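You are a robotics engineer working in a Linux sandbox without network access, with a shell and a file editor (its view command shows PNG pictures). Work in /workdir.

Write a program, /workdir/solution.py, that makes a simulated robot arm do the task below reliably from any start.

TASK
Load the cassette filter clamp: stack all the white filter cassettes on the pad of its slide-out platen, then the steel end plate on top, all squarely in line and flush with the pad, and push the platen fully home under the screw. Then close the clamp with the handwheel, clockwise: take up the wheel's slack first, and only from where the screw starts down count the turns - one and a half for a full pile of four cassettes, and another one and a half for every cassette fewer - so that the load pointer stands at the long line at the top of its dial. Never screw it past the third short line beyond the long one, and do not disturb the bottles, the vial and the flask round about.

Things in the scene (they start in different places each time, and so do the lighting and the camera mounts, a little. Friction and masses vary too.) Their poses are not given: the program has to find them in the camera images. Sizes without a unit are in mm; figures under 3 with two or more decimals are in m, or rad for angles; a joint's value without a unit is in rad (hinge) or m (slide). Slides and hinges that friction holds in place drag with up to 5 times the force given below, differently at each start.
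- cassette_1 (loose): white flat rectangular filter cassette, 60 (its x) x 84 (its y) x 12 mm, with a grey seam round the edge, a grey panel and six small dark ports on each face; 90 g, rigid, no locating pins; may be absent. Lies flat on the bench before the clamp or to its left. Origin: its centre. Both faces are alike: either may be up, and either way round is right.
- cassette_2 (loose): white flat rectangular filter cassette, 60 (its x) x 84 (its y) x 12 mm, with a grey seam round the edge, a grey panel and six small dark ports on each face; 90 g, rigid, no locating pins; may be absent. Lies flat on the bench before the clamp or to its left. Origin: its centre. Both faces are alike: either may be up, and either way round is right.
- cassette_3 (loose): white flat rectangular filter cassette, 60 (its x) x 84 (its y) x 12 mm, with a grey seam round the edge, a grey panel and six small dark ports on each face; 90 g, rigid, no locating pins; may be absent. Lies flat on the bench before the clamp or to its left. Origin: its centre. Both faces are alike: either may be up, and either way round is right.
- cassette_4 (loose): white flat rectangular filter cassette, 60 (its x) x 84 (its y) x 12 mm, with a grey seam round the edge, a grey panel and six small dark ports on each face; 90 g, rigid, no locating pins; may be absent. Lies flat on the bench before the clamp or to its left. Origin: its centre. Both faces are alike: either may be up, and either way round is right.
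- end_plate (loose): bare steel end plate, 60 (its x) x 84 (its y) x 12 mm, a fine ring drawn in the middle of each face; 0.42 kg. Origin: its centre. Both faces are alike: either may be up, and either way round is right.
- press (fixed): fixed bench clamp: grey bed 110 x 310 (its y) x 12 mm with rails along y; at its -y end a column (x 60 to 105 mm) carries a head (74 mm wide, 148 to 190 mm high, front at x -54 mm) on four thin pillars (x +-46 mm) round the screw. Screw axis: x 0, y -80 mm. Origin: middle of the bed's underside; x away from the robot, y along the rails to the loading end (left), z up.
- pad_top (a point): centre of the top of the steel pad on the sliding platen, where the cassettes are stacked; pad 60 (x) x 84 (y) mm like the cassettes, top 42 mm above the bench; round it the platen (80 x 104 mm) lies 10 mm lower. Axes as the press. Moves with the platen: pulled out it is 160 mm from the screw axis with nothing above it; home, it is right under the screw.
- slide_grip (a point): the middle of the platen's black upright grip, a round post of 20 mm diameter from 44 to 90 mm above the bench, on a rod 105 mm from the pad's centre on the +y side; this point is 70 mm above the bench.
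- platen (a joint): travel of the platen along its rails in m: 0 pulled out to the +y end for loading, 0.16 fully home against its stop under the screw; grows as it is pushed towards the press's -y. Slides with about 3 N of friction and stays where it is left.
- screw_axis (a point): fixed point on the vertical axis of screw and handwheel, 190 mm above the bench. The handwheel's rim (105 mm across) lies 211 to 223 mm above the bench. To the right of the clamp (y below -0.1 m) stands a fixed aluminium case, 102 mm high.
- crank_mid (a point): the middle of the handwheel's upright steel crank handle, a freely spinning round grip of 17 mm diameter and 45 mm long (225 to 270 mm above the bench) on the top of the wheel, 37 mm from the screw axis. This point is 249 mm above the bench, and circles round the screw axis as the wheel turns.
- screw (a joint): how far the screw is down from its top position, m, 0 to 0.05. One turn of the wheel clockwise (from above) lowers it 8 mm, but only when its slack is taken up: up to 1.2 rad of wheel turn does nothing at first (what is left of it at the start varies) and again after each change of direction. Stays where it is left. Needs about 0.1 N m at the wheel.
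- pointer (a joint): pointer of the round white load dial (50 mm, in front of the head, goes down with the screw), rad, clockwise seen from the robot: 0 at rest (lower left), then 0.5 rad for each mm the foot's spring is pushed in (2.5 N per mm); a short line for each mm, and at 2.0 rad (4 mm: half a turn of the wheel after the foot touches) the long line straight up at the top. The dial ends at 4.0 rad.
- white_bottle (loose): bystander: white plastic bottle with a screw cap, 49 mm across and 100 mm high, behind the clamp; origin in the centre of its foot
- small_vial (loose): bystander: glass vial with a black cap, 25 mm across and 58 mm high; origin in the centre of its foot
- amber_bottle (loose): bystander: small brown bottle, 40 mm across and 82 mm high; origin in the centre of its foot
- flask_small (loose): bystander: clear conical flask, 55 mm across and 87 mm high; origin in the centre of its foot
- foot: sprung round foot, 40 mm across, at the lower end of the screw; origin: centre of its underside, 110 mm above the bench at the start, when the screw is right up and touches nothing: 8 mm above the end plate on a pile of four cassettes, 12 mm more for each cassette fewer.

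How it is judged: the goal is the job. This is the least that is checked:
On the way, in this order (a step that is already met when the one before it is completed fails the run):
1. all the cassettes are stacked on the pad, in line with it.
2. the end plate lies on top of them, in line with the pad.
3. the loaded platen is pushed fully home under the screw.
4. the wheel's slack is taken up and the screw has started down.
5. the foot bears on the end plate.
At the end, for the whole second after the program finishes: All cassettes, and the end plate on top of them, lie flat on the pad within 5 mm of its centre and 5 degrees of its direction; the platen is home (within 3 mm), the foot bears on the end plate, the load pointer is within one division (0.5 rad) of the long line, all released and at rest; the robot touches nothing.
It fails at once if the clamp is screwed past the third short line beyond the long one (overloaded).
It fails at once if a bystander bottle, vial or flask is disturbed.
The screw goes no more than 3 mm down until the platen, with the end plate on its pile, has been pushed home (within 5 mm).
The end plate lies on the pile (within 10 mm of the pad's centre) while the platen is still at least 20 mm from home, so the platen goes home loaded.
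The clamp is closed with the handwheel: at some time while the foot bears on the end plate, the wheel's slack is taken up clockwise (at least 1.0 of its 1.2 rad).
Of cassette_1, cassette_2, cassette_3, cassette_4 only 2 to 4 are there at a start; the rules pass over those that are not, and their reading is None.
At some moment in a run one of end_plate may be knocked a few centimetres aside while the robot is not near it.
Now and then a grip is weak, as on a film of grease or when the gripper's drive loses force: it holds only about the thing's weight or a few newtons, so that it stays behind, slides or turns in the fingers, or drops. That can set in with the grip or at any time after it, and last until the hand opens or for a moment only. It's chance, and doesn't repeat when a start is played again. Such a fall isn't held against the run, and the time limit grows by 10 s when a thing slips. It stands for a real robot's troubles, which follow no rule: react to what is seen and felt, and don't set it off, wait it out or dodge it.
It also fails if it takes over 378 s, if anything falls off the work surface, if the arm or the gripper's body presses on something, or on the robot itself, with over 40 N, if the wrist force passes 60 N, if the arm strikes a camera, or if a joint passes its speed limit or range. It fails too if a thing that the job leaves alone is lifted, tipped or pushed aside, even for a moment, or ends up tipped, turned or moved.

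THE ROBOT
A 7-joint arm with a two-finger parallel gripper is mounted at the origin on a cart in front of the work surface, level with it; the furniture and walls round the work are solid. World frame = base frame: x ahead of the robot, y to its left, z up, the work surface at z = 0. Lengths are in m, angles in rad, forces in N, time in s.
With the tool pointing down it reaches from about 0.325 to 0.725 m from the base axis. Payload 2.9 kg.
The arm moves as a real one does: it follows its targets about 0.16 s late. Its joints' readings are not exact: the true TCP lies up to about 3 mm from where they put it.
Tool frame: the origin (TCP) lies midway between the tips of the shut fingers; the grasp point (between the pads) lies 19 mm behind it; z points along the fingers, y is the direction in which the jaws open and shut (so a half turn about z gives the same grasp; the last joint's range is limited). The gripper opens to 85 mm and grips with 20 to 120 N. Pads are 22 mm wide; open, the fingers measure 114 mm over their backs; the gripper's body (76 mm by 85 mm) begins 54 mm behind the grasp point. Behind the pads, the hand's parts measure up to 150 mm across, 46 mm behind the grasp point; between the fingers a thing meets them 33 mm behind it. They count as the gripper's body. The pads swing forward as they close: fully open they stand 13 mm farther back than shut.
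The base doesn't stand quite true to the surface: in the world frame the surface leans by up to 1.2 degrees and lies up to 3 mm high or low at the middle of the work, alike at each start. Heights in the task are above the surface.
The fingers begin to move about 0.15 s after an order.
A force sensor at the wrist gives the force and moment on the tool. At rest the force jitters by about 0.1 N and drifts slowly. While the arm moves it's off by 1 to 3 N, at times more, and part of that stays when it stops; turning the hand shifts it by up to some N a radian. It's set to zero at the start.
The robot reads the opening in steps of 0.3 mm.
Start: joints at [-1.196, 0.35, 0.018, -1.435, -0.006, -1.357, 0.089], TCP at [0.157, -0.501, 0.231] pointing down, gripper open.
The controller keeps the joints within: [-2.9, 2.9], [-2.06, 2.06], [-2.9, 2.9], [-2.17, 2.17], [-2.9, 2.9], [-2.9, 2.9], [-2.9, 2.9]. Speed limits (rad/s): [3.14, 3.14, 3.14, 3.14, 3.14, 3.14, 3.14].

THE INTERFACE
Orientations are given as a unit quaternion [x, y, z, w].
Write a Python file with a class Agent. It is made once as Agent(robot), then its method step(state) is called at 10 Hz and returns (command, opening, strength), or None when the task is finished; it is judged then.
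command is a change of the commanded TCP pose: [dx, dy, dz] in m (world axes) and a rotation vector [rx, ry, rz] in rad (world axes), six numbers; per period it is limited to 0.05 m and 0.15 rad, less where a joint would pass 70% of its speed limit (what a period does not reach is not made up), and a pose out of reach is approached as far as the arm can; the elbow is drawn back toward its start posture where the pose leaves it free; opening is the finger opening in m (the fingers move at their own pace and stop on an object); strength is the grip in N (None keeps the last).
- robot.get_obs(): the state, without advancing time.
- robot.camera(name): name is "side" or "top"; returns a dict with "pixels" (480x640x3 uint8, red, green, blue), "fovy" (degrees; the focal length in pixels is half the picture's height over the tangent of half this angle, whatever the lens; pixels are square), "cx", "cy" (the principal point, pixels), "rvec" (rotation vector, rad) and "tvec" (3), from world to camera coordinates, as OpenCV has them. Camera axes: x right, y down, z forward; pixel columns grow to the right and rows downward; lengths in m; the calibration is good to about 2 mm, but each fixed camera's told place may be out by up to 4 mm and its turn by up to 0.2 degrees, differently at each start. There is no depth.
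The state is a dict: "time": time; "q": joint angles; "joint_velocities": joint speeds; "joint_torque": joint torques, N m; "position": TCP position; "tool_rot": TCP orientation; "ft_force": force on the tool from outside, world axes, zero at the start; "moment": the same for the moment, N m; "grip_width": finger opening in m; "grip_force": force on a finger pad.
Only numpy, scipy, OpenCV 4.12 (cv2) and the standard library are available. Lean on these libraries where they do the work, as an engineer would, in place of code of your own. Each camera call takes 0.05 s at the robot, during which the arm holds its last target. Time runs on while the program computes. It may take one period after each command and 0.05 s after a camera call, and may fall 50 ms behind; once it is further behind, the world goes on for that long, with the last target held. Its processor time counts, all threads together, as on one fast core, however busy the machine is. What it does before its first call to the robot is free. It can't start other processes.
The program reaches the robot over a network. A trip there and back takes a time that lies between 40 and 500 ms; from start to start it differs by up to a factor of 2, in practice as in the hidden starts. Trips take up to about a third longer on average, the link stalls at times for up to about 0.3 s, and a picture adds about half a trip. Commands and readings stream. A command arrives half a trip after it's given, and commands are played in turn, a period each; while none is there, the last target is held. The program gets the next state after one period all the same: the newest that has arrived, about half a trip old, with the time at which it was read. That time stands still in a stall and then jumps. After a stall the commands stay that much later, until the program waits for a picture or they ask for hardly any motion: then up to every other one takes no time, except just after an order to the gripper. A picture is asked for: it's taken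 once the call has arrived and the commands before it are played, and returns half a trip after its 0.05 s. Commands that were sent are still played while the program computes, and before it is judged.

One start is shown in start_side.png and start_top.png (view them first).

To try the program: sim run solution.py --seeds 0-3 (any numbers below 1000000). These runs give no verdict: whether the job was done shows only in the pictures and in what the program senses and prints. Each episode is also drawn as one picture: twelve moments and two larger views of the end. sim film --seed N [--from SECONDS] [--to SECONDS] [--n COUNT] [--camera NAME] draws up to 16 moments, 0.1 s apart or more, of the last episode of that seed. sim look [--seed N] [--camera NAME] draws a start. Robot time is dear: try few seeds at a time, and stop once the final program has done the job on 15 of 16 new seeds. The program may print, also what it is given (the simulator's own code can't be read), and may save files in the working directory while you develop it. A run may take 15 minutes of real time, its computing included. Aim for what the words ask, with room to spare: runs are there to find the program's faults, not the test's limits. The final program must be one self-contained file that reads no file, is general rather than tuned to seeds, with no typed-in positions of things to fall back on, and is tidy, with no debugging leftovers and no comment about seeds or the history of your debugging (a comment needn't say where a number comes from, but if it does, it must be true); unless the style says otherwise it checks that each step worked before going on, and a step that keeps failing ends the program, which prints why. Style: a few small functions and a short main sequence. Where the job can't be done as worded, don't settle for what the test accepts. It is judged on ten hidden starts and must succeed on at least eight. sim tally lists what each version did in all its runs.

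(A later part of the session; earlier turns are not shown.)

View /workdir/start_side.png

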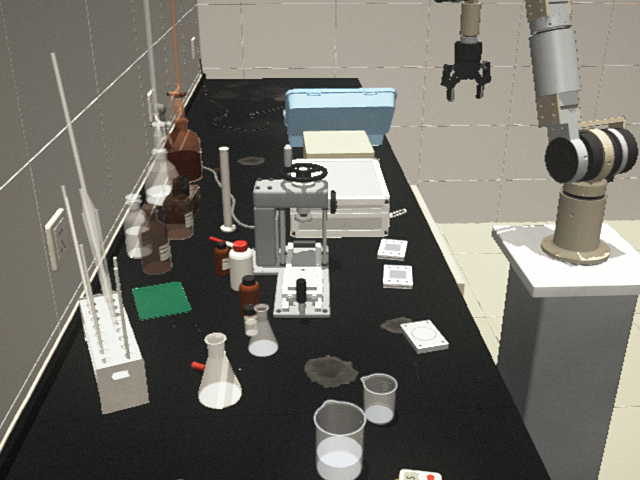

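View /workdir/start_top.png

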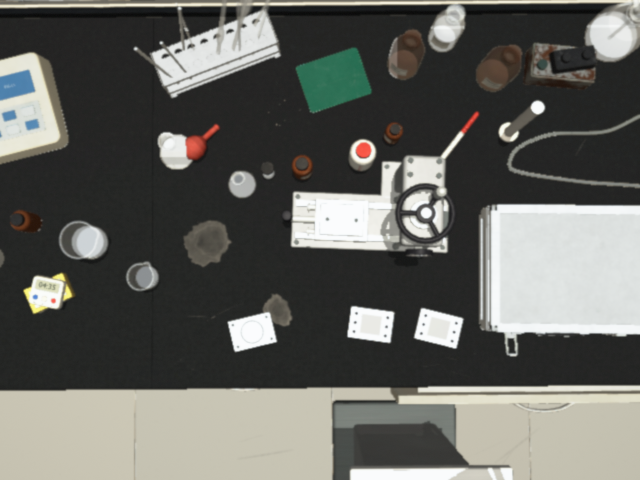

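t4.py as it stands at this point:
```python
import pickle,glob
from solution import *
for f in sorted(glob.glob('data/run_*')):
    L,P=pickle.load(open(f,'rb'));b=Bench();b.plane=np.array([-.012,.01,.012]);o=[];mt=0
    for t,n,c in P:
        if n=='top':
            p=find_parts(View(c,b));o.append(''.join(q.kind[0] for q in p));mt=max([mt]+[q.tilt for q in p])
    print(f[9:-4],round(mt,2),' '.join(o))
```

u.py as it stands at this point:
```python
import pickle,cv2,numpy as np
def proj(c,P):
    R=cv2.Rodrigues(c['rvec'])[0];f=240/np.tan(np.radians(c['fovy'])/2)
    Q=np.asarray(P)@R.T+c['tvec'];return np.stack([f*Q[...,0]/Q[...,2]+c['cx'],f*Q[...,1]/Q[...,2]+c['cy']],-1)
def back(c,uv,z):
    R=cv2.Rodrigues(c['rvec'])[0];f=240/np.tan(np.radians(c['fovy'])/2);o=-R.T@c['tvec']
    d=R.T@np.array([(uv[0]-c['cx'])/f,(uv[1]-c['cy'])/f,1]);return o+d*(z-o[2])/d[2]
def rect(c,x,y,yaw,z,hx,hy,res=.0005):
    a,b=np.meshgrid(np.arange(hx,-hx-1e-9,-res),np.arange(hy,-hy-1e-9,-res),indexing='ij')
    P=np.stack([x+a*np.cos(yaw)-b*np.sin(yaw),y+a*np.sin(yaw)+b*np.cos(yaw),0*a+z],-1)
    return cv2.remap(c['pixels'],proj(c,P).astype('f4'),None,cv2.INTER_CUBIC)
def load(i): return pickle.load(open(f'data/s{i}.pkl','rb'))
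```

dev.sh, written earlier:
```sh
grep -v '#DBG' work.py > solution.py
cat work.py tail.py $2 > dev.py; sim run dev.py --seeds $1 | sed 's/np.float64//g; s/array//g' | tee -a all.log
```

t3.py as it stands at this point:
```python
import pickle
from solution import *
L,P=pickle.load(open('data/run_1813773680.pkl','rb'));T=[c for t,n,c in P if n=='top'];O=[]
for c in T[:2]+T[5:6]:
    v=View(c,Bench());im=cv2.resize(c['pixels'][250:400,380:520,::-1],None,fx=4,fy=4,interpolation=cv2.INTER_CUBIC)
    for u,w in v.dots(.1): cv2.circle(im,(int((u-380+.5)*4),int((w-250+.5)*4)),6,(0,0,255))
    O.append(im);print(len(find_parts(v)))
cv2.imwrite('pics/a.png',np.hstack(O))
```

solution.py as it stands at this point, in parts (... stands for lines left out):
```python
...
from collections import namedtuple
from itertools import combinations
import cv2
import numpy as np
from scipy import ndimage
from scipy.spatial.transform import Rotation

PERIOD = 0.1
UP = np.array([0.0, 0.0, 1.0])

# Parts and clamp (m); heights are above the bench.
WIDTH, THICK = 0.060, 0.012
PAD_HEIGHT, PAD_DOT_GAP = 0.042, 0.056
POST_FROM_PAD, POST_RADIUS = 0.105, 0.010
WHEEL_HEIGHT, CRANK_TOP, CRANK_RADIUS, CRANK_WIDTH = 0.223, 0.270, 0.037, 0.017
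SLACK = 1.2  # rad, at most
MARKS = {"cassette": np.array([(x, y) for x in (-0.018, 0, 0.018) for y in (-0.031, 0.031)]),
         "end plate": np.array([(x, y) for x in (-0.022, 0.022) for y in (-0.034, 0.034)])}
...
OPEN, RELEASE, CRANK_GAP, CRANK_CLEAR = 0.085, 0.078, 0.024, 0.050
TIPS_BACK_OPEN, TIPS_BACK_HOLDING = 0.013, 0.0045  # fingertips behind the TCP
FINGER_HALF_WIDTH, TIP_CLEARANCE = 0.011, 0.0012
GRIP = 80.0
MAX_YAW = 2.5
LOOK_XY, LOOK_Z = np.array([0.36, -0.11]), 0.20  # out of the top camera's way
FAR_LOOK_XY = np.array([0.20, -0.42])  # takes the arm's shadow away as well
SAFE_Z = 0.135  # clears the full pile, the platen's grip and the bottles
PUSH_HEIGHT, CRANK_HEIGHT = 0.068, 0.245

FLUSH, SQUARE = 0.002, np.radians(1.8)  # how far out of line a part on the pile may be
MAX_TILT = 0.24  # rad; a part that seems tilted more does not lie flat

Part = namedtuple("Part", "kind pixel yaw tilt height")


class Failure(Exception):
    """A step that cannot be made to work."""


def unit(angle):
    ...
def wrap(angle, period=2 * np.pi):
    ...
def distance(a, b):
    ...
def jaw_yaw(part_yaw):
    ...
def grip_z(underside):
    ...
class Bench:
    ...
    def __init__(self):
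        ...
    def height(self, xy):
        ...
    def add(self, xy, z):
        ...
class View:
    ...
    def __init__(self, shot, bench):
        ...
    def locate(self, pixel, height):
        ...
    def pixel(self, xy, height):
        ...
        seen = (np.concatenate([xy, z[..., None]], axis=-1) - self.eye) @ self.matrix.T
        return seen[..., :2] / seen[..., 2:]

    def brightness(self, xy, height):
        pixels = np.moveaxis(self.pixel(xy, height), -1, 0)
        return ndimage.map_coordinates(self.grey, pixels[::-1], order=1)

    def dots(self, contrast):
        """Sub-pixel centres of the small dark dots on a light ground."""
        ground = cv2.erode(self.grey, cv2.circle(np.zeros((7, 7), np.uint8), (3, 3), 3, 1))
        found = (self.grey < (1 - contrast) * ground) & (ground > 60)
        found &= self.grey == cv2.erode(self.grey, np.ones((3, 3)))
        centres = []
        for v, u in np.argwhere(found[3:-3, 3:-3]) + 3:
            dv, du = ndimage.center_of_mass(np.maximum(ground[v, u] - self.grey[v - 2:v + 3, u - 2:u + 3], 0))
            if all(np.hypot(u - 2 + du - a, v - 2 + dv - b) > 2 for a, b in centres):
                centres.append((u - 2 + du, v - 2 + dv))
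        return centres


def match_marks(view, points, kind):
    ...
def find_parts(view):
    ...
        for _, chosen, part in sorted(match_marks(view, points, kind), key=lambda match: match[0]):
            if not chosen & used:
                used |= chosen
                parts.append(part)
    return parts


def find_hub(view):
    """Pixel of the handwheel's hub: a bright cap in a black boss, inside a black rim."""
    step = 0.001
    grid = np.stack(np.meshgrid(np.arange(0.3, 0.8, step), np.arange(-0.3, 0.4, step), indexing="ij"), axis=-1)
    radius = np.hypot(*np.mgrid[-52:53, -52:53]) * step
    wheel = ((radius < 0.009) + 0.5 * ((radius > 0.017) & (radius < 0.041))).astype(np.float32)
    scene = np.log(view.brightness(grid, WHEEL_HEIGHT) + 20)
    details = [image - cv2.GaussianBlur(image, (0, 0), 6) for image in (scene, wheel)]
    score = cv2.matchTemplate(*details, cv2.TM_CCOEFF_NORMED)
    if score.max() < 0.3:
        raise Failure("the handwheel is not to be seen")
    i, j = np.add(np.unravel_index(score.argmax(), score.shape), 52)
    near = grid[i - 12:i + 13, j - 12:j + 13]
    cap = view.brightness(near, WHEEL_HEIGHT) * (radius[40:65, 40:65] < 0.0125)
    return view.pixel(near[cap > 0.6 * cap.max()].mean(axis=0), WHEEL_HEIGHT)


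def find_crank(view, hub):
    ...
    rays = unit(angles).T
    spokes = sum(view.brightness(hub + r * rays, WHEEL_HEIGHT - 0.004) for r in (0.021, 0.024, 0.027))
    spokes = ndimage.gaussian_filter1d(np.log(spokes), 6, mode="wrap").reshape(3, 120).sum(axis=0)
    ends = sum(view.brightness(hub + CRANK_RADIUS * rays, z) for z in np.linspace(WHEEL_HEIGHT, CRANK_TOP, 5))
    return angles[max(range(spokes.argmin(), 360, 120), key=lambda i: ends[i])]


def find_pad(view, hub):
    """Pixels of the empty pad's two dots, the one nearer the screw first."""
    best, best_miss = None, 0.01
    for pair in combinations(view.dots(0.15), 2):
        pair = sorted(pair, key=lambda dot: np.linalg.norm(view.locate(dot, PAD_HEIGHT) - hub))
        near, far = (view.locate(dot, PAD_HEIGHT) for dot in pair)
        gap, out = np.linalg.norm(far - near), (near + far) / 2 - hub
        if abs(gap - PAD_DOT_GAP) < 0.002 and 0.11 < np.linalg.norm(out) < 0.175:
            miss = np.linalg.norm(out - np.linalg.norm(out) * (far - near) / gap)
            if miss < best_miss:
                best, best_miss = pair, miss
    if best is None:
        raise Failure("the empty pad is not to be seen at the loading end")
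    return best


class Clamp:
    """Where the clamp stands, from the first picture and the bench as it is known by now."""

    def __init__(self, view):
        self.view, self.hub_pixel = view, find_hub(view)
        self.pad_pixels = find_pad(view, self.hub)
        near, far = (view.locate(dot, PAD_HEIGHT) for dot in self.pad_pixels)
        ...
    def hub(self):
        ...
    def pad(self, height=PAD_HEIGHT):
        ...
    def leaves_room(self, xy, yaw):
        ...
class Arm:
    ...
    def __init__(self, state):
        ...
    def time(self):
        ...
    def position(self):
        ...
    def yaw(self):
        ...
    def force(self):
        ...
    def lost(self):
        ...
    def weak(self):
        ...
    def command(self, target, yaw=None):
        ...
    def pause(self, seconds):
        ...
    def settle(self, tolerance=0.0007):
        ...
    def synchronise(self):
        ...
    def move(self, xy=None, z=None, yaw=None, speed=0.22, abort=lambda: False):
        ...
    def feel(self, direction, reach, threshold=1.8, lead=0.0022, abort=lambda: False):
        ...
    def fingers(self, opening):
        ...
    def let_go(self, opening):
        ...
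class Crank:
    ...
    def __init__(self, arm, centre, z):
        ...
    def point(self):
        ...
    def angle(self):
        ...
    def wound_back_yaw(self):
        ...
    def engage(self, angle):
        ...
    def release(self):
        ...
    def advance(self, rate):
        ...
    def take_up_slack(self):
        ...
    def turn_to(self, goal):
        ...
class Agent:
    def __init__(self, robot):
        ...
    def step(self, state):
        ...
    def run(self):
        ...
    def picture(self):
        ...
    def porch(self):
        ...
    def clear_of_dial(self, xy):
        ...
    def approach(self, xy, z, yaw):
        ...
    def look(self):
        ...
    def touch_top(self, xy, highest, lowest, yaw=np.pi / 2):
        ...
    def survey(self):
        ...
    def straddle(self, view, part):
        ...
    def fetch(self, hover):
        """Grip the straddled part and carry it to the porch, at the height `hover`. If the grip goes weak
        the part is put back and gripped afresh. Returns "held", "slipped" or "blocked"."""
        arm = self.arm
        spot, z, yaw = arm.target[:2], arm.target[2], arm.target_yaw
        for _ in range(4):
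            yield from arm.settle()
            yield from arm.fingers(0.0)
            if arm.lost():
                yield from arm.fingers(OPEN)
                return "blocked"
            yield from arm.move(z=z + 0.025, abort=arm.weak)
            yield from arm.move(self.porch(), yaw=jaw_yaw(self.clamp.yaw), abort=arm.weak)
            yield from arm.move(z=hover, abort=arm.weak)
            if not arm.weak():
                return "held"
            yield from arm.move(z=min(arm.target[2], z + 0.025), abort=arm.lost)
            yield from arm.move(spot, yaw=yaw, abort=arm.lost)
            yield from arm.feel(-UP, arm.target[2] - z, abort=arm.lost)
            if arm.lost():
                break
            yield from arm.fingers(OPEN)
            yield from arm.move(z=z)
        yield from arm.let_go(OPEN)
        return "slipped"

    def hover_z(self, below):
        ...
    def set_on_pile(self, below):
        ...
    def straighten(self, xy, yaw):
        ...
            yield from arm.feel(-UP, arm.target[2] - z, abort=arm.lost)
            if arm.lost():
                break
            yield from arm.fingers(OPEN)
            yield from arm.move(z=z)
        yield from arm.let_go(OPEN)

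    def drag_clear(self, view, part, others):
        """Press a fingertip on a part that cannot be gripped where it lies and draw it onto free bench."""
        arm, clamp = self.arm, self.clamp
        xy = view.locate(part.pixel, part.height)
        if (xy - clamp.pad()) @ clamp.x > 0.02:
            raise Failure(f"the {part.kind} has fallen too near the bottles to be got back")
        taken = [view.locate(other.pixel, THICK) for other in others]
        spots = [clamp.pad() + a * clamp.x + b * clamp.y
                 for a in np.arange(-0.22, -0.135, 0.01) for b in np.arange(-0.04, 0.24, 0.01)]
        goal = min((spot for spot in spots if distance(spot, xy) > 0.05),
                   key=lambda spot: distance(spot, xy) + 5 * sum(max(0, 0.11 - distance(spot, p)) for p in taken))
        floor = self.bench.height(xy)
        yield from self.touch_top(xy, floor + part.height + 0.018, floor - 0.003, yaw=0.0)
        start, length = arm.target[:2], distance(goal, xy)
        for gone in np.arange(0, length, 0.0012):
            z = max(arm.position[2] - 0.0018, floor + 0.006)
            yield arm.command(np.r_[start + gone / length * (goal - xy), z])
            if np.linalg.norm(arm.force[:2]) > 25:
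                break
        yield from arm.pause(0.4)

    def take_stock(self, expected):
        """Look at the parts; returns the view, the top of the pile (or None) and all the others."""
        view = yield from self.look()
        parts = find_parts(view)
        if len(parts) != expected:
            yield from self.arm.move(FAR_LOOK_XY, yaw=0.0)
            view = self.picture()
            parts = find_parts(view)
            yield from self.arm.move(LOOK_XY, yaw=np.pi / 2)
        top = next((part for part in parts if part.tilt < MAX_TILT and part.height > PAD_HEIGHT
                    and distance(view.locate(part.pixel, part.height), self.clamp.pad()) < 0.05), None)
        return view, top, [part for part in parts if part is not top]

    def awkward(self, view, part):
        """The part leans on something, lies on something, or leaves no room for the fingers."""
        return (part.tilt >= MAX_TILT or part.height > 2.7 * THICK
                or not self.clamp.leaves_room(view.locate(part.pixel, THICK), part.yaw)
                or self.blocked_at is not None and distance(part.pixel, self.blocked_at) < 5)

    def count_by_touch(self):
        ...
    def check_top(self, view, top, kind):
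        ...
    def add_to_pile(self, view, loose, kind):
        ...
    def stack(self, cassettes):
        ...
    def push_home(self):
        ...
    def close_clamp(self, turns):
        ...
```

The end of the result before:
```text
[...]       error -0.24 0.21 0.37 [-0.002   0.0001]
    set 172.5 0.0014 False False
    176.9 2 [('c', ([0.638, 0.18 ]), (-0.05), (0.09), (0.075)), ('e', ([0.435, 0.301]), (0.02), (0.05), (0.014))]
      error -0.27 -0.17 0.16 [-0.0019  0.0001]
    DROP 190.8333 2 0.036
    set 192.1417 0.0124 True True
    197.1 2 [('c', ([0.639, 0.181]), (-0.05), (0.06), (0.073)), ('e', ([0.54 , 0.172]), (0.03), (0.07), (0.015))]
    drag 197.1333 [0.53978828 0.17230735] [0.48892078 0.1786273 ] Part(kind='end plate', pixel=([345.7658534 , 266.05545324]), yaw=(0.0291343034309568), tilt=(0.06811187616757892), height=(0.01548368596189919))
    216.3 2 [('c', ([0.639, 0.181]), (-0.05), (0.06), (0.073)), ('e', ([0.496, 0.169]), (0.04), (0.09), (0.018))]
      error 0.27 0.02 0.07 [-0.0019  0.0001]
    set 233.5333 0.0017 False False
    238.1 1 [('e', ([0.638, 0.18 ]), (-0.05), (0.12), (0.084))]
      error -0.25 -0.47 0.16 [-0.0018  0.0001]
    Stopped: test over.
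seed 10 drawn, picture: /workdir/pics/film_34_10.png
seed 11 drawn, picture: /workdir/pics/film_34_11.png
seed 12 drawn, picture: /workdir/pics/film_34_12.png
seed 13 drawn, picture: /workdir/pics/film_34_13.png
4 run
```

```bash
cd /workdir; cat > t3.py <<'E'
import pickle
from solution import *
O=[]
for f,k,xy in(('2382374213',0,(.425,-.008)),('2382374213',1,(.425,-.008)),('2381838025',2,(.521,.464)),('2382702218',1,(.42,0))):
    L,P=pickle.load(open(f'data/run_{f}.pkl','rb'));c=[c for t,n,c in P if n=='top'][k]
    v=View(c,Bench());u0,v0=(v.pixel(np.array(xy),.012)-40).astype(int)
    im=cv2.resize(c['pixels'][v0:v0+80,u0:u0+80,::-1],None,fx=6,fy=6,interpolation=cv2.INTER_NEAREST)
    for u,w in v.dots(.1): cv2.circle(im,(int((u-u0+.5)*6),int((w-v0+.5)*6)),3,(0,0,255))
    O.append(im);print([(p.kind[0],round(p.tilt,2),round(p.height,3)) for p in find_parts(v)])
cv2.imwrite('pics/a.png',np.hstack(O))
E
python3 t3.py | sed s/np.float64//g
```

View /workdir/pics/a.png

```text
[('c', (0.09), (0.009)), ('c', (0.04), (0.002)), ('c', (0.1), (0.011)), ('c', (0.11), (0.003)), ('e', (0.11), (0.02))]
[('c', (0.09), (0.008)), ('c', (0.04), (0.002)), ('c', (0.1), (0.011)), ('c', (0.25), (0.04)), ('e', (0.11), (0.019))]
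[('c', (0.11), (0.014)), ('c', (0.09), (0.003)), ('c', (0.12), (0.01)), ('c', (0.12), (0.055)), ('e', (0.21), (0.033))]
[('c', (0.08), (0.009)), ('c', (0.16), (0.003)), ('e', (0.07), (0.011))]
```

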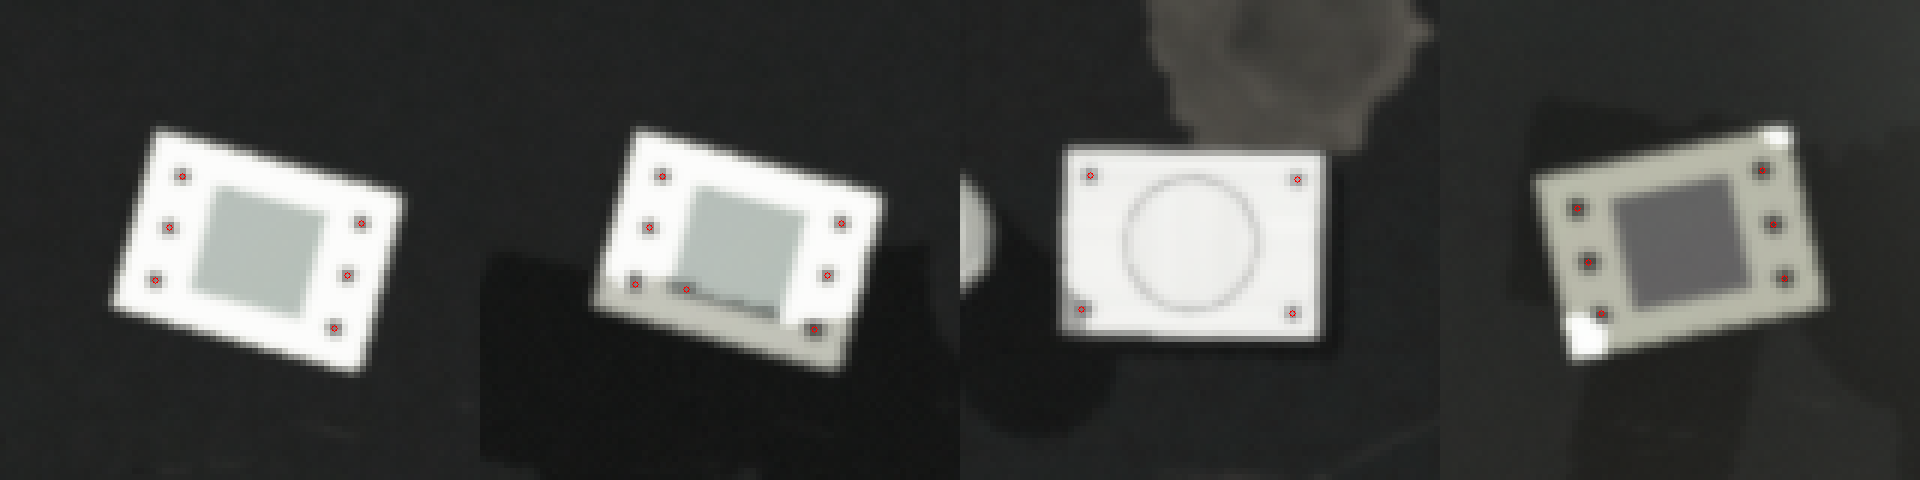

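```bash
cd /workdir; python3 - <<'E'
s=open('work.py').read()
def rep(a,b):
    global s
    assert s.count(a)==1,a
    s=s.replace(a,b)
a=s.index("    def dots(self");b=s.index("def find_hub")
s=s[:a]+'''    def dots(self, contrast, shaded):
        """Sub-pixel centres of small dark dots on a light ground, of which the share `shaded` may be in shadow."""
        grey = self.grey
        dv, du = np.nonzero(cv2.circle(np.zeros((7, 7), np.uint8), (3, 3), 3, 1))
        vs, us = np.nonzero(((grey == cv2.erode(grey, np.ones((3, 3)))) & (grey > 25))[3:-3, 3:-3])
        grounds = np.quantile(grey[vs[:, None] + dv, us[:, None] + du], shaded, axis=1)
        found = (grey[vs + 3, us + 3] < (1 - contrast) * grounds) & (grounds > 60)
        centres = np.empty((0, 2))
        for v, u, ground in zip(vs[found] + 1, us[found] + 1, grounds[found]):
            centre = np.add(ndimage.center_of_mass(np.maximum(ground - grey[v:v + 5, u:u + 5], 0))[::-1], (u, v))
            if np.all(np.linalg.norm(centres - centre, axis=1) > 2):
                centres = np.vstack([centres, centre])
        return centres


def has_face(view, kind, placing):
    """Check a guessed part: it has no gap of dark bench in its rim, and the end plate has its ring."""
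    def shades(points):
        return view.brightness(points @ placing[:2] + placing[2], THICK)

    rim = shades(np.array([(x, y) for x in (-0.024, 0.024) for y in np.linspace(-0.026, 0.026, 19)]))
    if rim.min() < 0.36 * rim.max():
        return False
    inner, ring, outer = (shades(r * unit(np.radians(np.arange(0, 360, 10))).T) for r in (0.0185, RING_RADIUS, 0.0255))
    return kind == "cassette" or np.mean(ring < 0.985 * np.minimum(inner, outer)) > 0.6


def match_marks(view, points, kind):
    """Yield (misfit, part) for each set of dots that forms the marks of this kind of part; one may be missing."""
    marks = MARKS[kind]
    model = np.c_[marks, np.ones(len(marks))]
    across, along = 2 * marks[-1]
    gaps = np.linalg.norm(points[:, None] - points, axis=2)
    for i, j in np.argwhere((gaps > 0.6 * across) & (gaps < 1.12 * across)):
        for k in np.flatnonzero((gaps[i] > 0.6 * along) & (gaps[i] < 1.12 * along)):
            axes = np.array([(points[j] - points[i]) / across, (points[k] - points[i]) / along])
            if abs(axes[0] @ axes[1]) > 0.4:
                continue
            misses = np.linalg.norm((points[i] + (marks - marks[0]) @ axes)[:, None] - points, axis=2)
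            seen = misses.min(axis=1) < 0.002
            if sum(~seen) > 1:
                continue
            dots = points[misses.argmin(axis=1)[seen]]
            placing = np.linalg.lstsq(model[seen], dots, rcond=None)[0]
            scale, short = np.linalg.svd(placing[:2], compute_uv=False)
            if 0.96 < scale < 1.11 and has_face(view, kind, placing):
                yaw = wrap(np.arctan2(placing[1, 1], placing[1, 0]) - np.pi / 2, np.pi)
                misfit = np.abs(model[seen] @ placing - dots).max() + 0.02 * (scale - short) + 0.002 * sum(~seen)
                yield misfit, Part(kind, view.pixel(placing[2], THICK), yaw, np.arccos(short / scale))


def find_parts(view):
    """The cassettes and the end plate within the arm's reach, each known by its marks."""
    points = np.array([view.locate(dot, THICK) for dot in view.dots(0.1, shaded=0.0)])
    points = points[np.linalg.norm(points, axis=1) < 0.8]
    parts = []
    for _, part in sorted((match for kind in MARKS for match in match_marks(view, points, kind)), key=lambda m: m[0]):
        if all(distance(view.locate(part.pixel, THICK), view.locate(p.pixel, THICK)) > 0.03 for p in parts):
            parts.append(part)
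    return parts


'''+s[b:]
a=s.index("def find_pad");b=s.index("class Clamp")
s=s[:a]+'''def find_pad(view, hub):
    """Pixels of the empty pad's two dots, which line up with the hub; the one nearer the screw comes first."""
    for shaded in (0.0, 0.5):
        dots = [(dot, view.locate(dot, PAD_HEIGHT) - hub) for dot in view.dots(0.15, shaded)]
        dots = sorted((dot for dot in dots if 0.08 < np.linalg.norm(dot[1]) < 0.2), key=lambda dot: dot[1] @ dot[1])
        pairs = []
        for (near_pixel, near), (far_pixel, far) in combinations(dots, 2):
            middle, across = (near + far) / 2, (far - near)[::-1] * (1, -1) / PAD_DOT_GAP
            miss = 3 * abs(distance(near, far) - PAD_DOT_GAP) + abs(middle @ across)
            face = view.brightness(hub + middle + np.linspace(-0.024, 0.024, 13)[:, None] * across, PAD_HEIGHT)
            if miss < 0.009 and face.min() > max(0.7 * face.max(), 120):
                pairs.append((miss, near_pixel, far_pixel))
        if pairs:
            return min(pairs, key=lambda pair: pair[0])[1:]
    raise Failure("the empty pad is not to be seen at the loading end")


'''+s[b:]
rep('"kind pixel yaw tilt height"','"kind pixel yaw tilt"')
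rep("WIDTH, THICK = 0.060, 0.012","WIDTH, THICK, RING_RADIUS = 0.060, 0.012, 0.022")
rep("MAX_TILT = 0.24","MAX_TILT = 0.4")
rep("view.locate(p.pixel, p.height).round(3), round(p.yaw,2), round(p.tilt, 2), round(p.height, 3))","view.locate(p.pixel, THICK).round(3), round(p.yaw,2), round(p.tilt, 2))")
rep('''        top = next((part for part in parts if part.tilt < MAX_TILT and part.height > PAD_HEIGHT
                    and distance(view.locate(part.pixel, part.height), self.clamp.pad()) < 0.05), None)
''','''        height = PAD_HEIGHT + (self.count + 0.5) * THICK
        top = next((part for part in parts if part.tilt < MAX_TILT
                    and distance(view.locate(part.pixel, height), self.clamp.pad()) < 0.043), None)
''')
rep('''"""The part leans on something, lies on something, or leaves no room for the fingers."""
        return (part.tilt >= MAX_TILT or part.height > 2.7 * THICK
                or not''','''"""The part leans on something or leaves no room for the fingers."""
        return (part.tilt >= MAX_TILT or not''')
a=s.index("    def drag_clear");b=s.index("    def take_stock")
s=s[:a]+'''    def free_spot(self, xy, taken):
        """A place on the bench, a short way from xy, that is clear of the bed and of the other parts."""
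        clamp = self.clamp
        spots = [xy + r * unit(a) for r in (0.05, 0.065, 0.08, 0.1, 0.13) for a in np.radians(np.arange(0, 360, 10))]
        spots = [spot for spot in spots if (spot - clamp.pad()) @ clamp.x < -0.145 and np.linalg.norm(spot) > 0.38]
        if not spots:
            raise Failure("there is no free bench near the fallen part")

        def cost(spot):
            crowding = sum(max(0, 0.11 - distance(point, other)) for other in taken for point in (spot, (spot + xy) / 2))
            return distance(spot, xy) + 2 * crowding

        return min(spots, key=cost)

    def drag_clear(self, view, part, others):
        """Press a fingertip on a part that cannot be gripped where it lies and draw it onto free bench."""
        arm, clamp = self.arm, self.clamp
        xy = view.locate(part.pixel, 2 * THICK)
        aside = (xy - clamp.pad()) @ clamp.x
        if aside > 0.02:
            raise Failure(f"the {part.kind} has fallen too near the bottles to be got back")
        way = self.free_spot(xy, [view.locate(other.pixel, THICK) for other in others]) - xy
        floor = self.bench.height(xy)
        support = THICK if aside < -0.07 else PAD_HEIGHT + self.count * THICK
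        print("drag", arm.time, xy, way, part) #DBG
        highest = floor + support + THICK + 0.04 * np.sin(part.tilt) + 0.004
        yield from self.touch_top(xy, highest, floor - 0.003, yaw=0.0)
        start = arm.target[:2]
        for share in np.arange(0, 1, 0.0012 / np.linalg.norm(way)):
            yield arm.command(np.r_[start + share * way, max(arm.position[2] - 0.002, floor + 0.006)])
            if np.linalg.norm(arm.force[:2]) > 25:
                break
        yield from arm.pause(0.4)

'''+s[b:]
open('work.py','w').write(s)
E
grep -v '#DBG' work.py > solution.py; time python3 t4.py
cat > t5.py <<'E'
import pickle,glob
from solution import *
from u import load
rng=np.random.default_rng(0)
shots=[load(i)['top'] for i in range(12)]
for f in ('2382374213','2382702218'): shots.append([c for t,n,c in pickle.load(open(f'data/run_{f}.pkl','rb'))[1] if n=='top'][0])
Y,X=np.mgrid[:480,:640]
def shade(c,px):
    a=rng.uniform(0,6.3);r=rng.uniform(8,30);d=r+rng.uniform(-3,4);cx,cy=px+d*unit(a)
    m=cv2.GaussianBlur((np.hypot(X-cx,Y-cy)<r).astype('f4'),(0,0),.8)
    return dict(c,pixels=(c['pixels']*(1-rng.uniform(.3,.48)*m[...,None])).astype('u1'))
res={'pad':[],'cassette':[],'end plate':[]}
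for c in shots:
    b=Bench();v=View(c,b);C=Clamp(v);P=find_parts(v)
    for k in range(12):
        try:
            v2=View(shade(c,C.pad_pixels[0]),b);pp=find_pad(v2,C.hub);n,f=[v.locate(d,.042) for d in pp]
            res['pad'].append((distance((n+f)/2,C.pad())*1e3,abs(np.degrees(np.arctan2(*(f-n)[::-1])-np.pi/2-C.yaw))))
        except Failure: res['pad'].append((99,99))
        p=P[[q.kind for q in P].index(['cassette','end plate'][k%2])];m=MARKS[p.kind][rng.integers(len(MARKS[p.kind]))];xy=v.locate(p.pixel,THICK)
        Q=find_parts(View(shade(c,v.pixel(xy+m[0]*unit(p.yaw)+m[1]*unit(p.yaw+np.pi/2),THICK)),b))
        q=min(Q,key=lambda q:distance(q.pixel,p.pixel))
        res[p.kind].append((distance(v.locate(q.pixel,THICK),xy)*1e3,abs(np.degrees(q.yaw-p.yaw)),q.tilt) if len(Q)==len(P) and q.kind==p.kind else (99,99,9))
for k,r in res.items():
    r=np.array(r);ok=r[:,0]<50;print(k,len(r),'missed',(~ok).sum(),np.percentile(r[ok],[50,95,100],axis=0).round(2).tolist())
E
python3 t5.py
```

```text
1225259067 0.13 eccc eccc eccc eccc eccc eccc cecc eccc ecc ecc ec ec ec ec ce ec ec e
1225268562 0.1 ecc ecc
1225319831 0.12 ecccc ecccc ceccc ecccc ecccc ecccc ecccc ecccc ecccc eccc eccc eccc eccc eccc ecc cec ec ec ec
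1225450382 0.1 ccecc ceccc ceccc ceccc ceccc
1813764495 0.16 ccce ccec cecc cecc eccc cec ec e e e
1813773680 0.14 ccecc ceccc ceccc ecccc ecccc ecccc ecccc ecccc eccc ecc ec ec ec e
1813846261 0.11 cccce cccce cccce cccec ccecc ccecc ccecc ccce cec ec ec ec e
1813846953 0.11 ecc ecc ecc ecc ecc ec e
2381838025 0.21 ceccc ceccc cccce ecccc ecccc ecccc ecccc ecccc ceccc eccc ecc ecc ecc ecc ecc ec ec ec ec e
2382165093 0.23 ccec cecc ccec ccec eccc eccc eccc eccc cec cce cec ec ec ec e
2382374213 0.24 ceccc cccec cccce cccce cccce cccce cccce cccce cccce cccce cccec cccce cccce ccce cce cce cec cce ce ce ce ce
2382702218 0.2 ecc ecc ecc ecc ecc ecc ecc ecc ecc ec ec ec e
501869487 0.1 cec cec cec
501941667 0.11 eccc eccc eccc
781004566 0.13 cec cec cce ec ec ec e  
781004568 0.13 ceccc ceccc ceccc ceccc cecc cec ec e  
781004836 0.12 ecccc ecccc ecccc ecccc eccc eccc eccc ecc ec e  
781005514 0.14 ecccc ecccc ecccc ecccc eccc ecc ec e  
9876091989 0.1 cec cec cec ec e
9876341213 0.13 eccc eccc eccc eccc eccc ecc ec ec e
pad 168 missed 80 [[0.23, 0.18], [0.8, 1.27], [1.21, 2.43]]
cassette 84 missed 0 [[0.08, 0.06, 0.11], [0.24, 0.31, 0.2], [0.32, 0.49, 0.21]]
end plate 84 missed 2 [[0.07, 0.05, 0.12], [0.36, 0.59, 0.21], [0.7, 1.05, 0.29]]

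real	0m9.865s
user	0m9.948s
sys	0m0.456s
```

```bash
cd /workdir; python3 - <<'E'
s=open('work.py').read()
def rep(a,b):
    global s
    assert s.count(a)==1,a
    s=s.replace(a,b)
a=s.index("def has_face");b=s.index("def match_marks")
s=s[:a]+'''def face_flaw(view, kind, placing):
    """How uneven the rim of a guessed part looks; 1 if bench shows in it or an end plate lacks its ring."""
    def shades(points):
        return view.brightness(points @ placing[:2] + placing[2], THICK)

    rim = shades(np.array([(x, y) for x in (-0.024, 0.024) for y in np.linspace(-0.026, 0.026, 19)]))
    circle = unit(np.radians(np.arange(0, 360, 10))).T
    inner, ring, outer = (shades((RING_RADIUS + step) * circle) for step in (-0.0035, 0, 0.0035))
    has_ring = np.mean(ring < 0.985 * np.minimum(inner, outer)) > 0.6
    if rim.min() < 0.36 * rim.max() or has_ring != (kind == "end plate"):
        return 1.0
    return 1 - rim.mean() / rim.max()


'''+s[b:]
rep('''            if 0.96 < scale < 1.11 and has_face(view, kind, placing):
''','''            if 0.96 < scale < 1.11 and (flaw := face_flaw(view, kind, placing)) < 1:
''')
rep('''                misfit = np.abs(model[seen] @ placing - dots).max() + 0.02 * (scale - short) + 0.002 * sum(~seen)
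''','''                misfit = np.abs(model[seen] @ placing - dots).max() + 0.002 * sum(~seen)
                misfit += 0.02 * (scale - short + flaw)
''')
rep("face.min() > max(0.7 * face.max(), 120)","face.min() > 90")
open('work.py','w').write(s)
E
grep -v '#DBG' work.py > solution.py; python3 t5.py; python3 t4.py | tr -d e | md5sum; python3 t4.py | head -12
cat > t6.py <<'E'
import pickle,glob,solution
from solution import *
from u import load
shots=[load(i)['top'] for i in range(12)]
for c in shots:
    v=View(c,Bench());C=Clamp(v);R=[]
    for p in find_parts(v):
        if p.kind!='cassette':
            xy=v.locate(p.pixel,THICK);circle = unit(np.radians(np.arange(0, 360, 10))).T
            i,r,o=[v.brightness(xy+(RING_RADIUS+s)*circle,THICK) for s in(-.0035,0,.0035)];R=np.percentile(r/np.minimum(i,o),[10,60,90]).round(3)
    print(R,v.brightness(C.pad()[None],.042))
E
python3 t6.py
```

```text
pad 168 missed 17 [[0.18, 0.16], [0.83, 1.19], [1.21, 2.43]]
cassette 84 missed 0 [[0.1, 0.06, 0.11], [0.24, 0.31, 0.2], [0.32, 0.49, 0.21]]
end plate 84 missed 2 [[0.07, 0.05, 0.12], [0.36, 0.59, 0.21], [0.7, 1.05, 0.29]]
767f20c9c88ef255168809243ed6d984  -
1225259067 0.13 ccec ccec cecc cecc ccec ccec ccec ccec cce ecc ce ce ce ec ce ce ce e
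1225268562 0.1 cce cec
1225319831 0.12 ccecc ecccc ceccc ceccc ecccc ecccc ccecc ccecc ccecc cecc ccec cecc cecc cecc ecc cce ec ec ec
1225450382 0.1 cccce cccec cccec cccec cccec
1813764495 0.16 ccce ccce ccec ccec cecc cec ec e e e
1813773680 0.14 cccce cccec cccec cccec cccec cccec cccec cccec ccec cce ce ce ce e
1813846261 0.11 cccce cccce cccce cccce cccce cccce cccce ccce cce ce ce ce e
1813846953 0.11 cce cec cec cec cce ce e
2381838025 0.21 cccce cccce cccce cccce cccce cccce cccce cccce cccce ccce cce cce cce cce cce ce ce ce ce e
2382165093 0.23 ccce ccec ccce ccce ccce ccce ccce ccce cce cce cce ce ce ce e
2382374213 0.24 ccecc cccec cccce cccce cccce cccce cccce cccce cccce cccce cccec cccce cccce ccce cce cce cce cce ce ce ce ce
2382702218 0.2 cce cec ecc cec cec cec cce cce cce ce ce ce e
[0.875 0.899 0.908] [226.13708]
[0.91  0.928 0.938] [232.59422]
[0.894 0.911 0.923] [228.29483]
[0.91  0.933 0.944] [242.1629]
[0.941 0.955 0.967] [251.98369]
[0.946 0.959 0.965] [252.33333]
[0.928 0.942 0.949] [248.66667]
[0.935 0.949 0.959] [250.33333]
[0.912 0.933 0.942] [245.35107]
[0.915 0.932 0.943] [250.26483]
[0.886 0.902 0.915] [231.53262]
[0.904 0.929 0.946] [236.61676]
```

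```bash
cd /workdir; python3 - <<'E'
s=open('work.py').read()
def rep(a,b):
    global s
    assert s.count(a)==1,a
    s=s.replace(a,b)
rep("def face_flaw(view, kind, placing):","def face_flaw(view, placing, needs_ring):")
rep("1 if bench shows in it or an end plate lacks its ring.","1 if bench shows in it or a needed ring is not there.")
rep('has_ring != (kind == "end plate")','needs_ring and not has_ring')
rep("            if 0.96 < scale < 1.11 and (flaw := face_flaw(view, kind, placing)) < 1:","            if 0.96 < scale < 1.11 and (flaw := face_flaw(view, placing, needs_ring=len(dots) < 4)) < 1:")
rep('''        spot, z, yaw = arm.target[:2], arm.target[2], arm.target_yaw
''','''        spot, z, yaw = arm.target[:2], arm.target[2], arm.target_yaw
        corner = self.porch() + 0.17 * self.clamp.y  # from beyond here the way leads round the platen's grip
        detour = (spot - corner) @ self.clamp.y > 0 and (spot - corner) @ self.clamp.x > 0
''')
rep('''            yield from arm.move(self.porch(), yaw=jaw_yaw(self.clamp.yaw), abort=arm.weak)
''','''            if detour:
                yield from arm.move(corner, abort=arm.weak)
            yield from arm.move(self.porch(), yaw=jaw_yaw(self.clamp.yaw), abort=arm.weak)
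''')
rep('''            yield from arm.move(spot, yaw=yaw, abort=arm.lost)
''','''            if detour and (arm.target[:2] - corner) @ self.clamp.y < 0:
                yield from arm.move(corner, abort=arm.lost)
            yield from arm.move(spot, yaw=yaw, abort=arm.lost)
''')
open('work.py','w').write(s)
E
grep -v '#DBG' work.py > solution.py; python3 t5.py; python3 t4.py | awk '{o=$1" "$2; for(i=3;i<=NF;i++){x=$i; n=gsub(/e/,"",x); o=o" "length(x)"+"n}; print o}'; sh dev.sh 100-103 | cut -c1-200
```

```text
pad 168 missed 17 [[0.18, 0.16], [0.83, 1.19], [1.21, 2.43]]
cassette 84 missed 0 [[0.1, 0.06, 0.11], [0.24, 0.31, 0.2], [0.32, 0.49, 0.21]]
end plate 84 missed 2 [[0.07, 0.05, 0.12], [0.36, 0.59, 0.21], [0.7, 1.05, 0.29]]
1225259067 0.13 3+1 3+1 3+1 3+1 3+1 3+1 3+1 3+1 2+1 2+1 1+1 1+1 1+1 1+1 1+1 1+1 1+1 0+1
1225268562 0.1 2+1 2+1
1225319831 0.12 4+1 4+1 4+1 4+1 4+1 4+1 4+1 4+1 4+1 3+1 3+1 3+1 3+1 3+1 2+1 2+1 1+1 1+1 1+1
1225450382 0.1 4+1 4+1 4+1 4+1 4+1
1813764495 0.16 3+1 3+1 3+1 3+1 3+1 2+1 1+1 0+1 0+1 0+1
1813773680 0.14 4+1 4+1 4+1 4+1 4+1 4+1 4+1 4+1 3+1 2+1 1+1 1+1 1+1 0+1
1813846261 0.11 4+1 4+1 4+1 4+1 4+1 4+1 4+1 3+1 2+1 1+1 1+1 1+1 0+1
1813846953 0.11 2+1 2+1 2+1 2+1 2+1 1+1 0+1
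2381838025 0.21 4+1 4+1 4+1 4+1 4+1 4+1 4+1 4+1 4+1 3+1 2+1 2+1 2+1 2+1 2+1 1+1 1+1 1+1 1+1 0+1
2382165093 0.52 3+1 3+1 3+1 3+1 3+1 3+2 3+1 3+1 2+1 2+1 2+1 1+1 1+1 1+1 0+1
2382374213 0.24 4+1 4+1 4+1 4+1 4+1 4+1 4+1 4+1 4+1 4+1 4+1 4+1 4+1 3+1 2+1 2+1 2+1 2+1 1+1 1+1 1+1 1+1
2382702218 0.2 2+1 2+1 2+1 2+1 2+1 2+1 2+1 2+1 2+1 1+1 1+1 1+1 0+1
501869487 0.1 2+1 2+1 2+1
501941667 0.11 3+1 3+1 3+1
781004566 0.13 2+1 2+1 2+1 1+1 1+1 1+1 0+1
781004568 0.13 4+1 4+1 4+1 4+1 3+1 2+1 1+1 0+1
781004836 0.12 4+1 4+1 4+1 4+1 3+1 3+1 3+1 2+1 1+1 0+1
781005514 0.14 4+1 4+1 4+1 4+1 3+1 2+1 1+1 0+1
9876091989 0.1 2+1 2+1 2+1 1+1 0+1
9876341213 0.13 3+1 3+1 3+1 3+1 3+1 2+1 1+1 1+1 0+1
seed 100: ran (206.25 s, 0.12 s of it while the program computed)
  peaks (forces smoothed over 0.04 s; joint_speed as a share of its limit): {'wrist_N': 21.19, 'joint_speed': 0.48}
  printed:
    /workdir/data/run_3320218500.pkl
    17.5 4 [('c', ([0.418, 0.226]), (-0.0), (0.08)), ('c', ([0.425, 0.344]), (-0.13), (0.06)), ('e', ([0.54 , 0.451]), (-0.11), (0.1)), ('c', ([ 0.435, -0.013]), (0.02), (0.1))]
    set 33.7417 0.0015 False False
    38.0 4 [('c', ([0.642, 0.174]), (-0.1), (0.07)), ('c', ([0.425, 0.344]), (-0.13), (0.06)), ('e', ([0.576, 0.454]), (-0.11), (0.13)), ('c', ([ 0.435, -0.013]), (0.02), (0.11))]
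      error -1.33 -0.2 0.12 [ 0.0011 -0.0001]
    set 55.525 0.0012 False False
    59.9 3 [('c', ([0.644, 0.174]), (-0.1), (0.1)), ('e', ([0.576, 0.453]), (-0.11), (0.12)), ('c', ([ 0.435, -0.014]), (0.02), (0.08))]
      error -0.17 0.07 0.01 [ 0.0012 -0.0001]
    set 76.7083 0.0015 False False
    81.0 2 [('c', ([0.645, 0.173]), (-0.1), (0.08)), ('e', ([0.576, 0.453]), (-0.11), (0.12))]
      error -0.3 -0.46 0.01 [ 0.0013 -0.0001]
    set 101.0917 0.0012 False False
    105.6 1 [('e', ([0.646, 0.172]), (-0.09), (0.13))]
      error -0.17 -0.29 0.24 [ 0.0014 -0.0001]
    push 123.05 [0.0021 0.0064] 0.1575 0.1573 [10.17879361 16.43169138 -4.63371118]
    slack 0.36 1.3792993873357773
    crank 0.0 -0.13
    Done: 3 cassettes and the end plate are clamped.
seed 101: ran (204.37 s, 0.13 s of it while the program computed)
  peaks (forces smoothed over 0.04 s; joint_speed as a share of its limit): {'wrist_N': 16.6, 'joint_speed': 0.5}
  printed:
    /workdir/data/run_3320091218.pkl
    17.8 5 [('c', ([0.438, 0.104]), (-0.08), (0.11)), ('c', ([0.416, 0.346]), (0.05), (0.06)), ('c', ([0.533, 0.442]), (-0.09), (0.09)), ('e', ([0.418, 0.219]), (-0.15), (0.08)), ('c', ([0.424, 0.001]
    set 33.4583 0.0014 False False
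    37.6 5 [('c', ([0.641, 0.169]), (0.01), (0.06)), ('c', ([0.533, 0.442]), (-0.09), (0.06)), ('c', ([0.416, 0.347]), (0.05), (0.06)), ('e', ([0.367, 0.239]), (-0.15), (0.11)), ('c', ([0.424, 0.   ])
      error 0.79 0.03 0.01 [-0.001 -0.   ]
    set 53.3333 0.0015 False False
    57.6 4 [('c', ([0.416, 0.346]), (0.05), (0.04)), ('c', ([0.533, 0.442]), (-0.09), (0.07)), ('e', ([0.368, 0.239]), (-0.15), (0.1)), ('c', ([0.641, 0.168]), (0.01), (0.11))]
      error -0.24 -0.43 -0.08 [-0.001 -0.   ]
    set 74.1833 0.0016 False False
    78.3 3 [('c', ([0.642, 0.168]), (0.01), (0.04)), ('c', ([0.533, 0.442]), (-0.09), (0.07)), ('e', ([0.368, 0.239]), (-0.15), (0.1))]
      error -0.25 0.19 0.0 [-0.0008 -0.    ]
    weak 89.2667 20.67580282688141 0.0594 0.008800000000000002
    set 102.375 0.001 False False
    106.3 2 [('c', ([0.643, 0.168]), (0.03), (0.09)), ('e', ([0.368, 0.239]), (-0.15), (0.1))]
      error -0.23 0.66 0.7 [-0.0007 -0.    ]
    set 123.725 0.0015 False False
    127.8 1 [('e', ([0.644, 0.166]), (0.01), (0.06))]
      error 0.02 0.17 -0.2 [-0.0006 -0.    ]
    push 145.9167 [-0.0006  0.0003] 0.1578 0.1575 [ 4.66664118 14.55487117 -1.60911527]
    slack 1.0 1.3514745980501175
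    crank 0.05 -0.07
    Done: 4 cassettes and the end plate are clamped.
seed 102: ran (247.85 s, 0.1 s of it while the program computed)
  peaks (forces smoothed over 0.04 s; joint_speed as a share of its limit): {'wrist_N': 22.49, 'joint_speed': 0.5}
  printed:
    /workdir/data/run_3320344488.pkl
    18.5 3 [('c', ([0.427, 0.234]), (0.3), (0.06)), ('c', ([0.43 , 0.345]), (0.04), (0.08)), ('e', ([0.545, 0.44 ]), (-0.26), (0.06))]
    set 35.225 0.0017 False False
    39.6 3 [('c', ([0.63 , 0.177]), (-0.02), (0.04)), ('c', ([0.429, 0.345]), (0.04), (0.08)), ('e', ([0.545, 0.441]), (-0.26), (0.08))]
      error 4.04 1.59 0.84 [-0.0042  0.0002]
    set 51.3833 0.0012 False False
    55.7 3 [('c', ([0.429, 0.345]), (0.04), (0.08)), ('c', ([0.626, 0.175]), (-0.03), (0.11)), ('e', ([0.545, 0.441]), (-0.26), (0.08))]
      error -0.12 0.1 0.27 [-0.0044  0.0002]
    set 72.9333 0.0013 False False
    77.3 2 [('c', ([0.626, 0.174]), (-0.03), (0.12)), ('e', ([0.579, 0.455]), (-0.27), (0.09))]
      error -0.33 -0.44 0.2 [-0.0043  0.0002]
    weak 88.9833 28.904972076416016 0.059103 0.008800000000000002
    set 102.575 0.0013 False False
    106.9 1 [('e', ([0.627, 0.173]), (-0.03), (0.09))]
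      error -0.29 -0.75 0.31 [-0.0038  0.0001]
    push 125.9667 [-0.0039 -0.0023] 0.1505 0.1494 [ 7.66381176 19.2983751  -4.63042048]
    slack 0.7 1.376703456044197
    crank 0.03 -0.17
    Done: 2 cassettes and the end plate are clamped.
seed 103: ran (222.97 s, 0.12 s of it while the program computed)
  peaks (forces smoothed over 0.04 s; joint_speed as a share of its limit): {'wrist_N': 21.92, 'joint_speed': 0.5}
  printed:
    /workdir/data/run_3320230675.pkl
    17.6 3 [('c', ([0.432, 0.117]), (0.14), (0.03)), ('c', ([0.527, 0.443]), (0.09), (0.08)), ('e', ([ 0.435, -0.01 ]), (-0.08), (0.17))]
    set 33.8833 0.0015 False False
    37.9 3 [('c', ([0.527, 0.443]), (0.09), (0.08)), ('c', ([0.621, 0.143]), (0.07), (0.1)), ('e', ([0.414, 0.051]), (-0.08), (0.1))]
      error 0.96 -0.17 0.06 [-0.0011 -0.0001]
    set 56.5417 0.0013 False False
    60.5 2 [('c', ([0.62 , 0.143]), (0.07), (0.05)), ('e', ([0.414, 0.051]), (-0.08), (0.12))]
      error -0.46 -0.13 -0.13 [-0.0007 -0.    ]
    set 76.8333 0.0014 False False
    81.2 1 [('e', ([0.622, 0.141]), (0.08), (0.12))]
      error 0.14 -0.96 0.7 [-0.0008 -0.0001]
    push 100.525 [-0.0002 -0.0079] 0.1316 0.131 [ 2.37176694 21.08098991 -0.75222958]
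    slack 0.57 1.3775283470749855
    crank 0.04 -0.13
    Done: 2 cassettes and the end plate are clamped.
seed 100 drawn, picture: /workdir/pics/film_38_100.png
seed 101 drawn, picture: /workdir/pics/film_38_101.png
seed 102 drawn, picture: /workdir/pics/film_38_102.png
seed 103 drawn, picture: /workdir/pics/film_38_103.png
4 run
```

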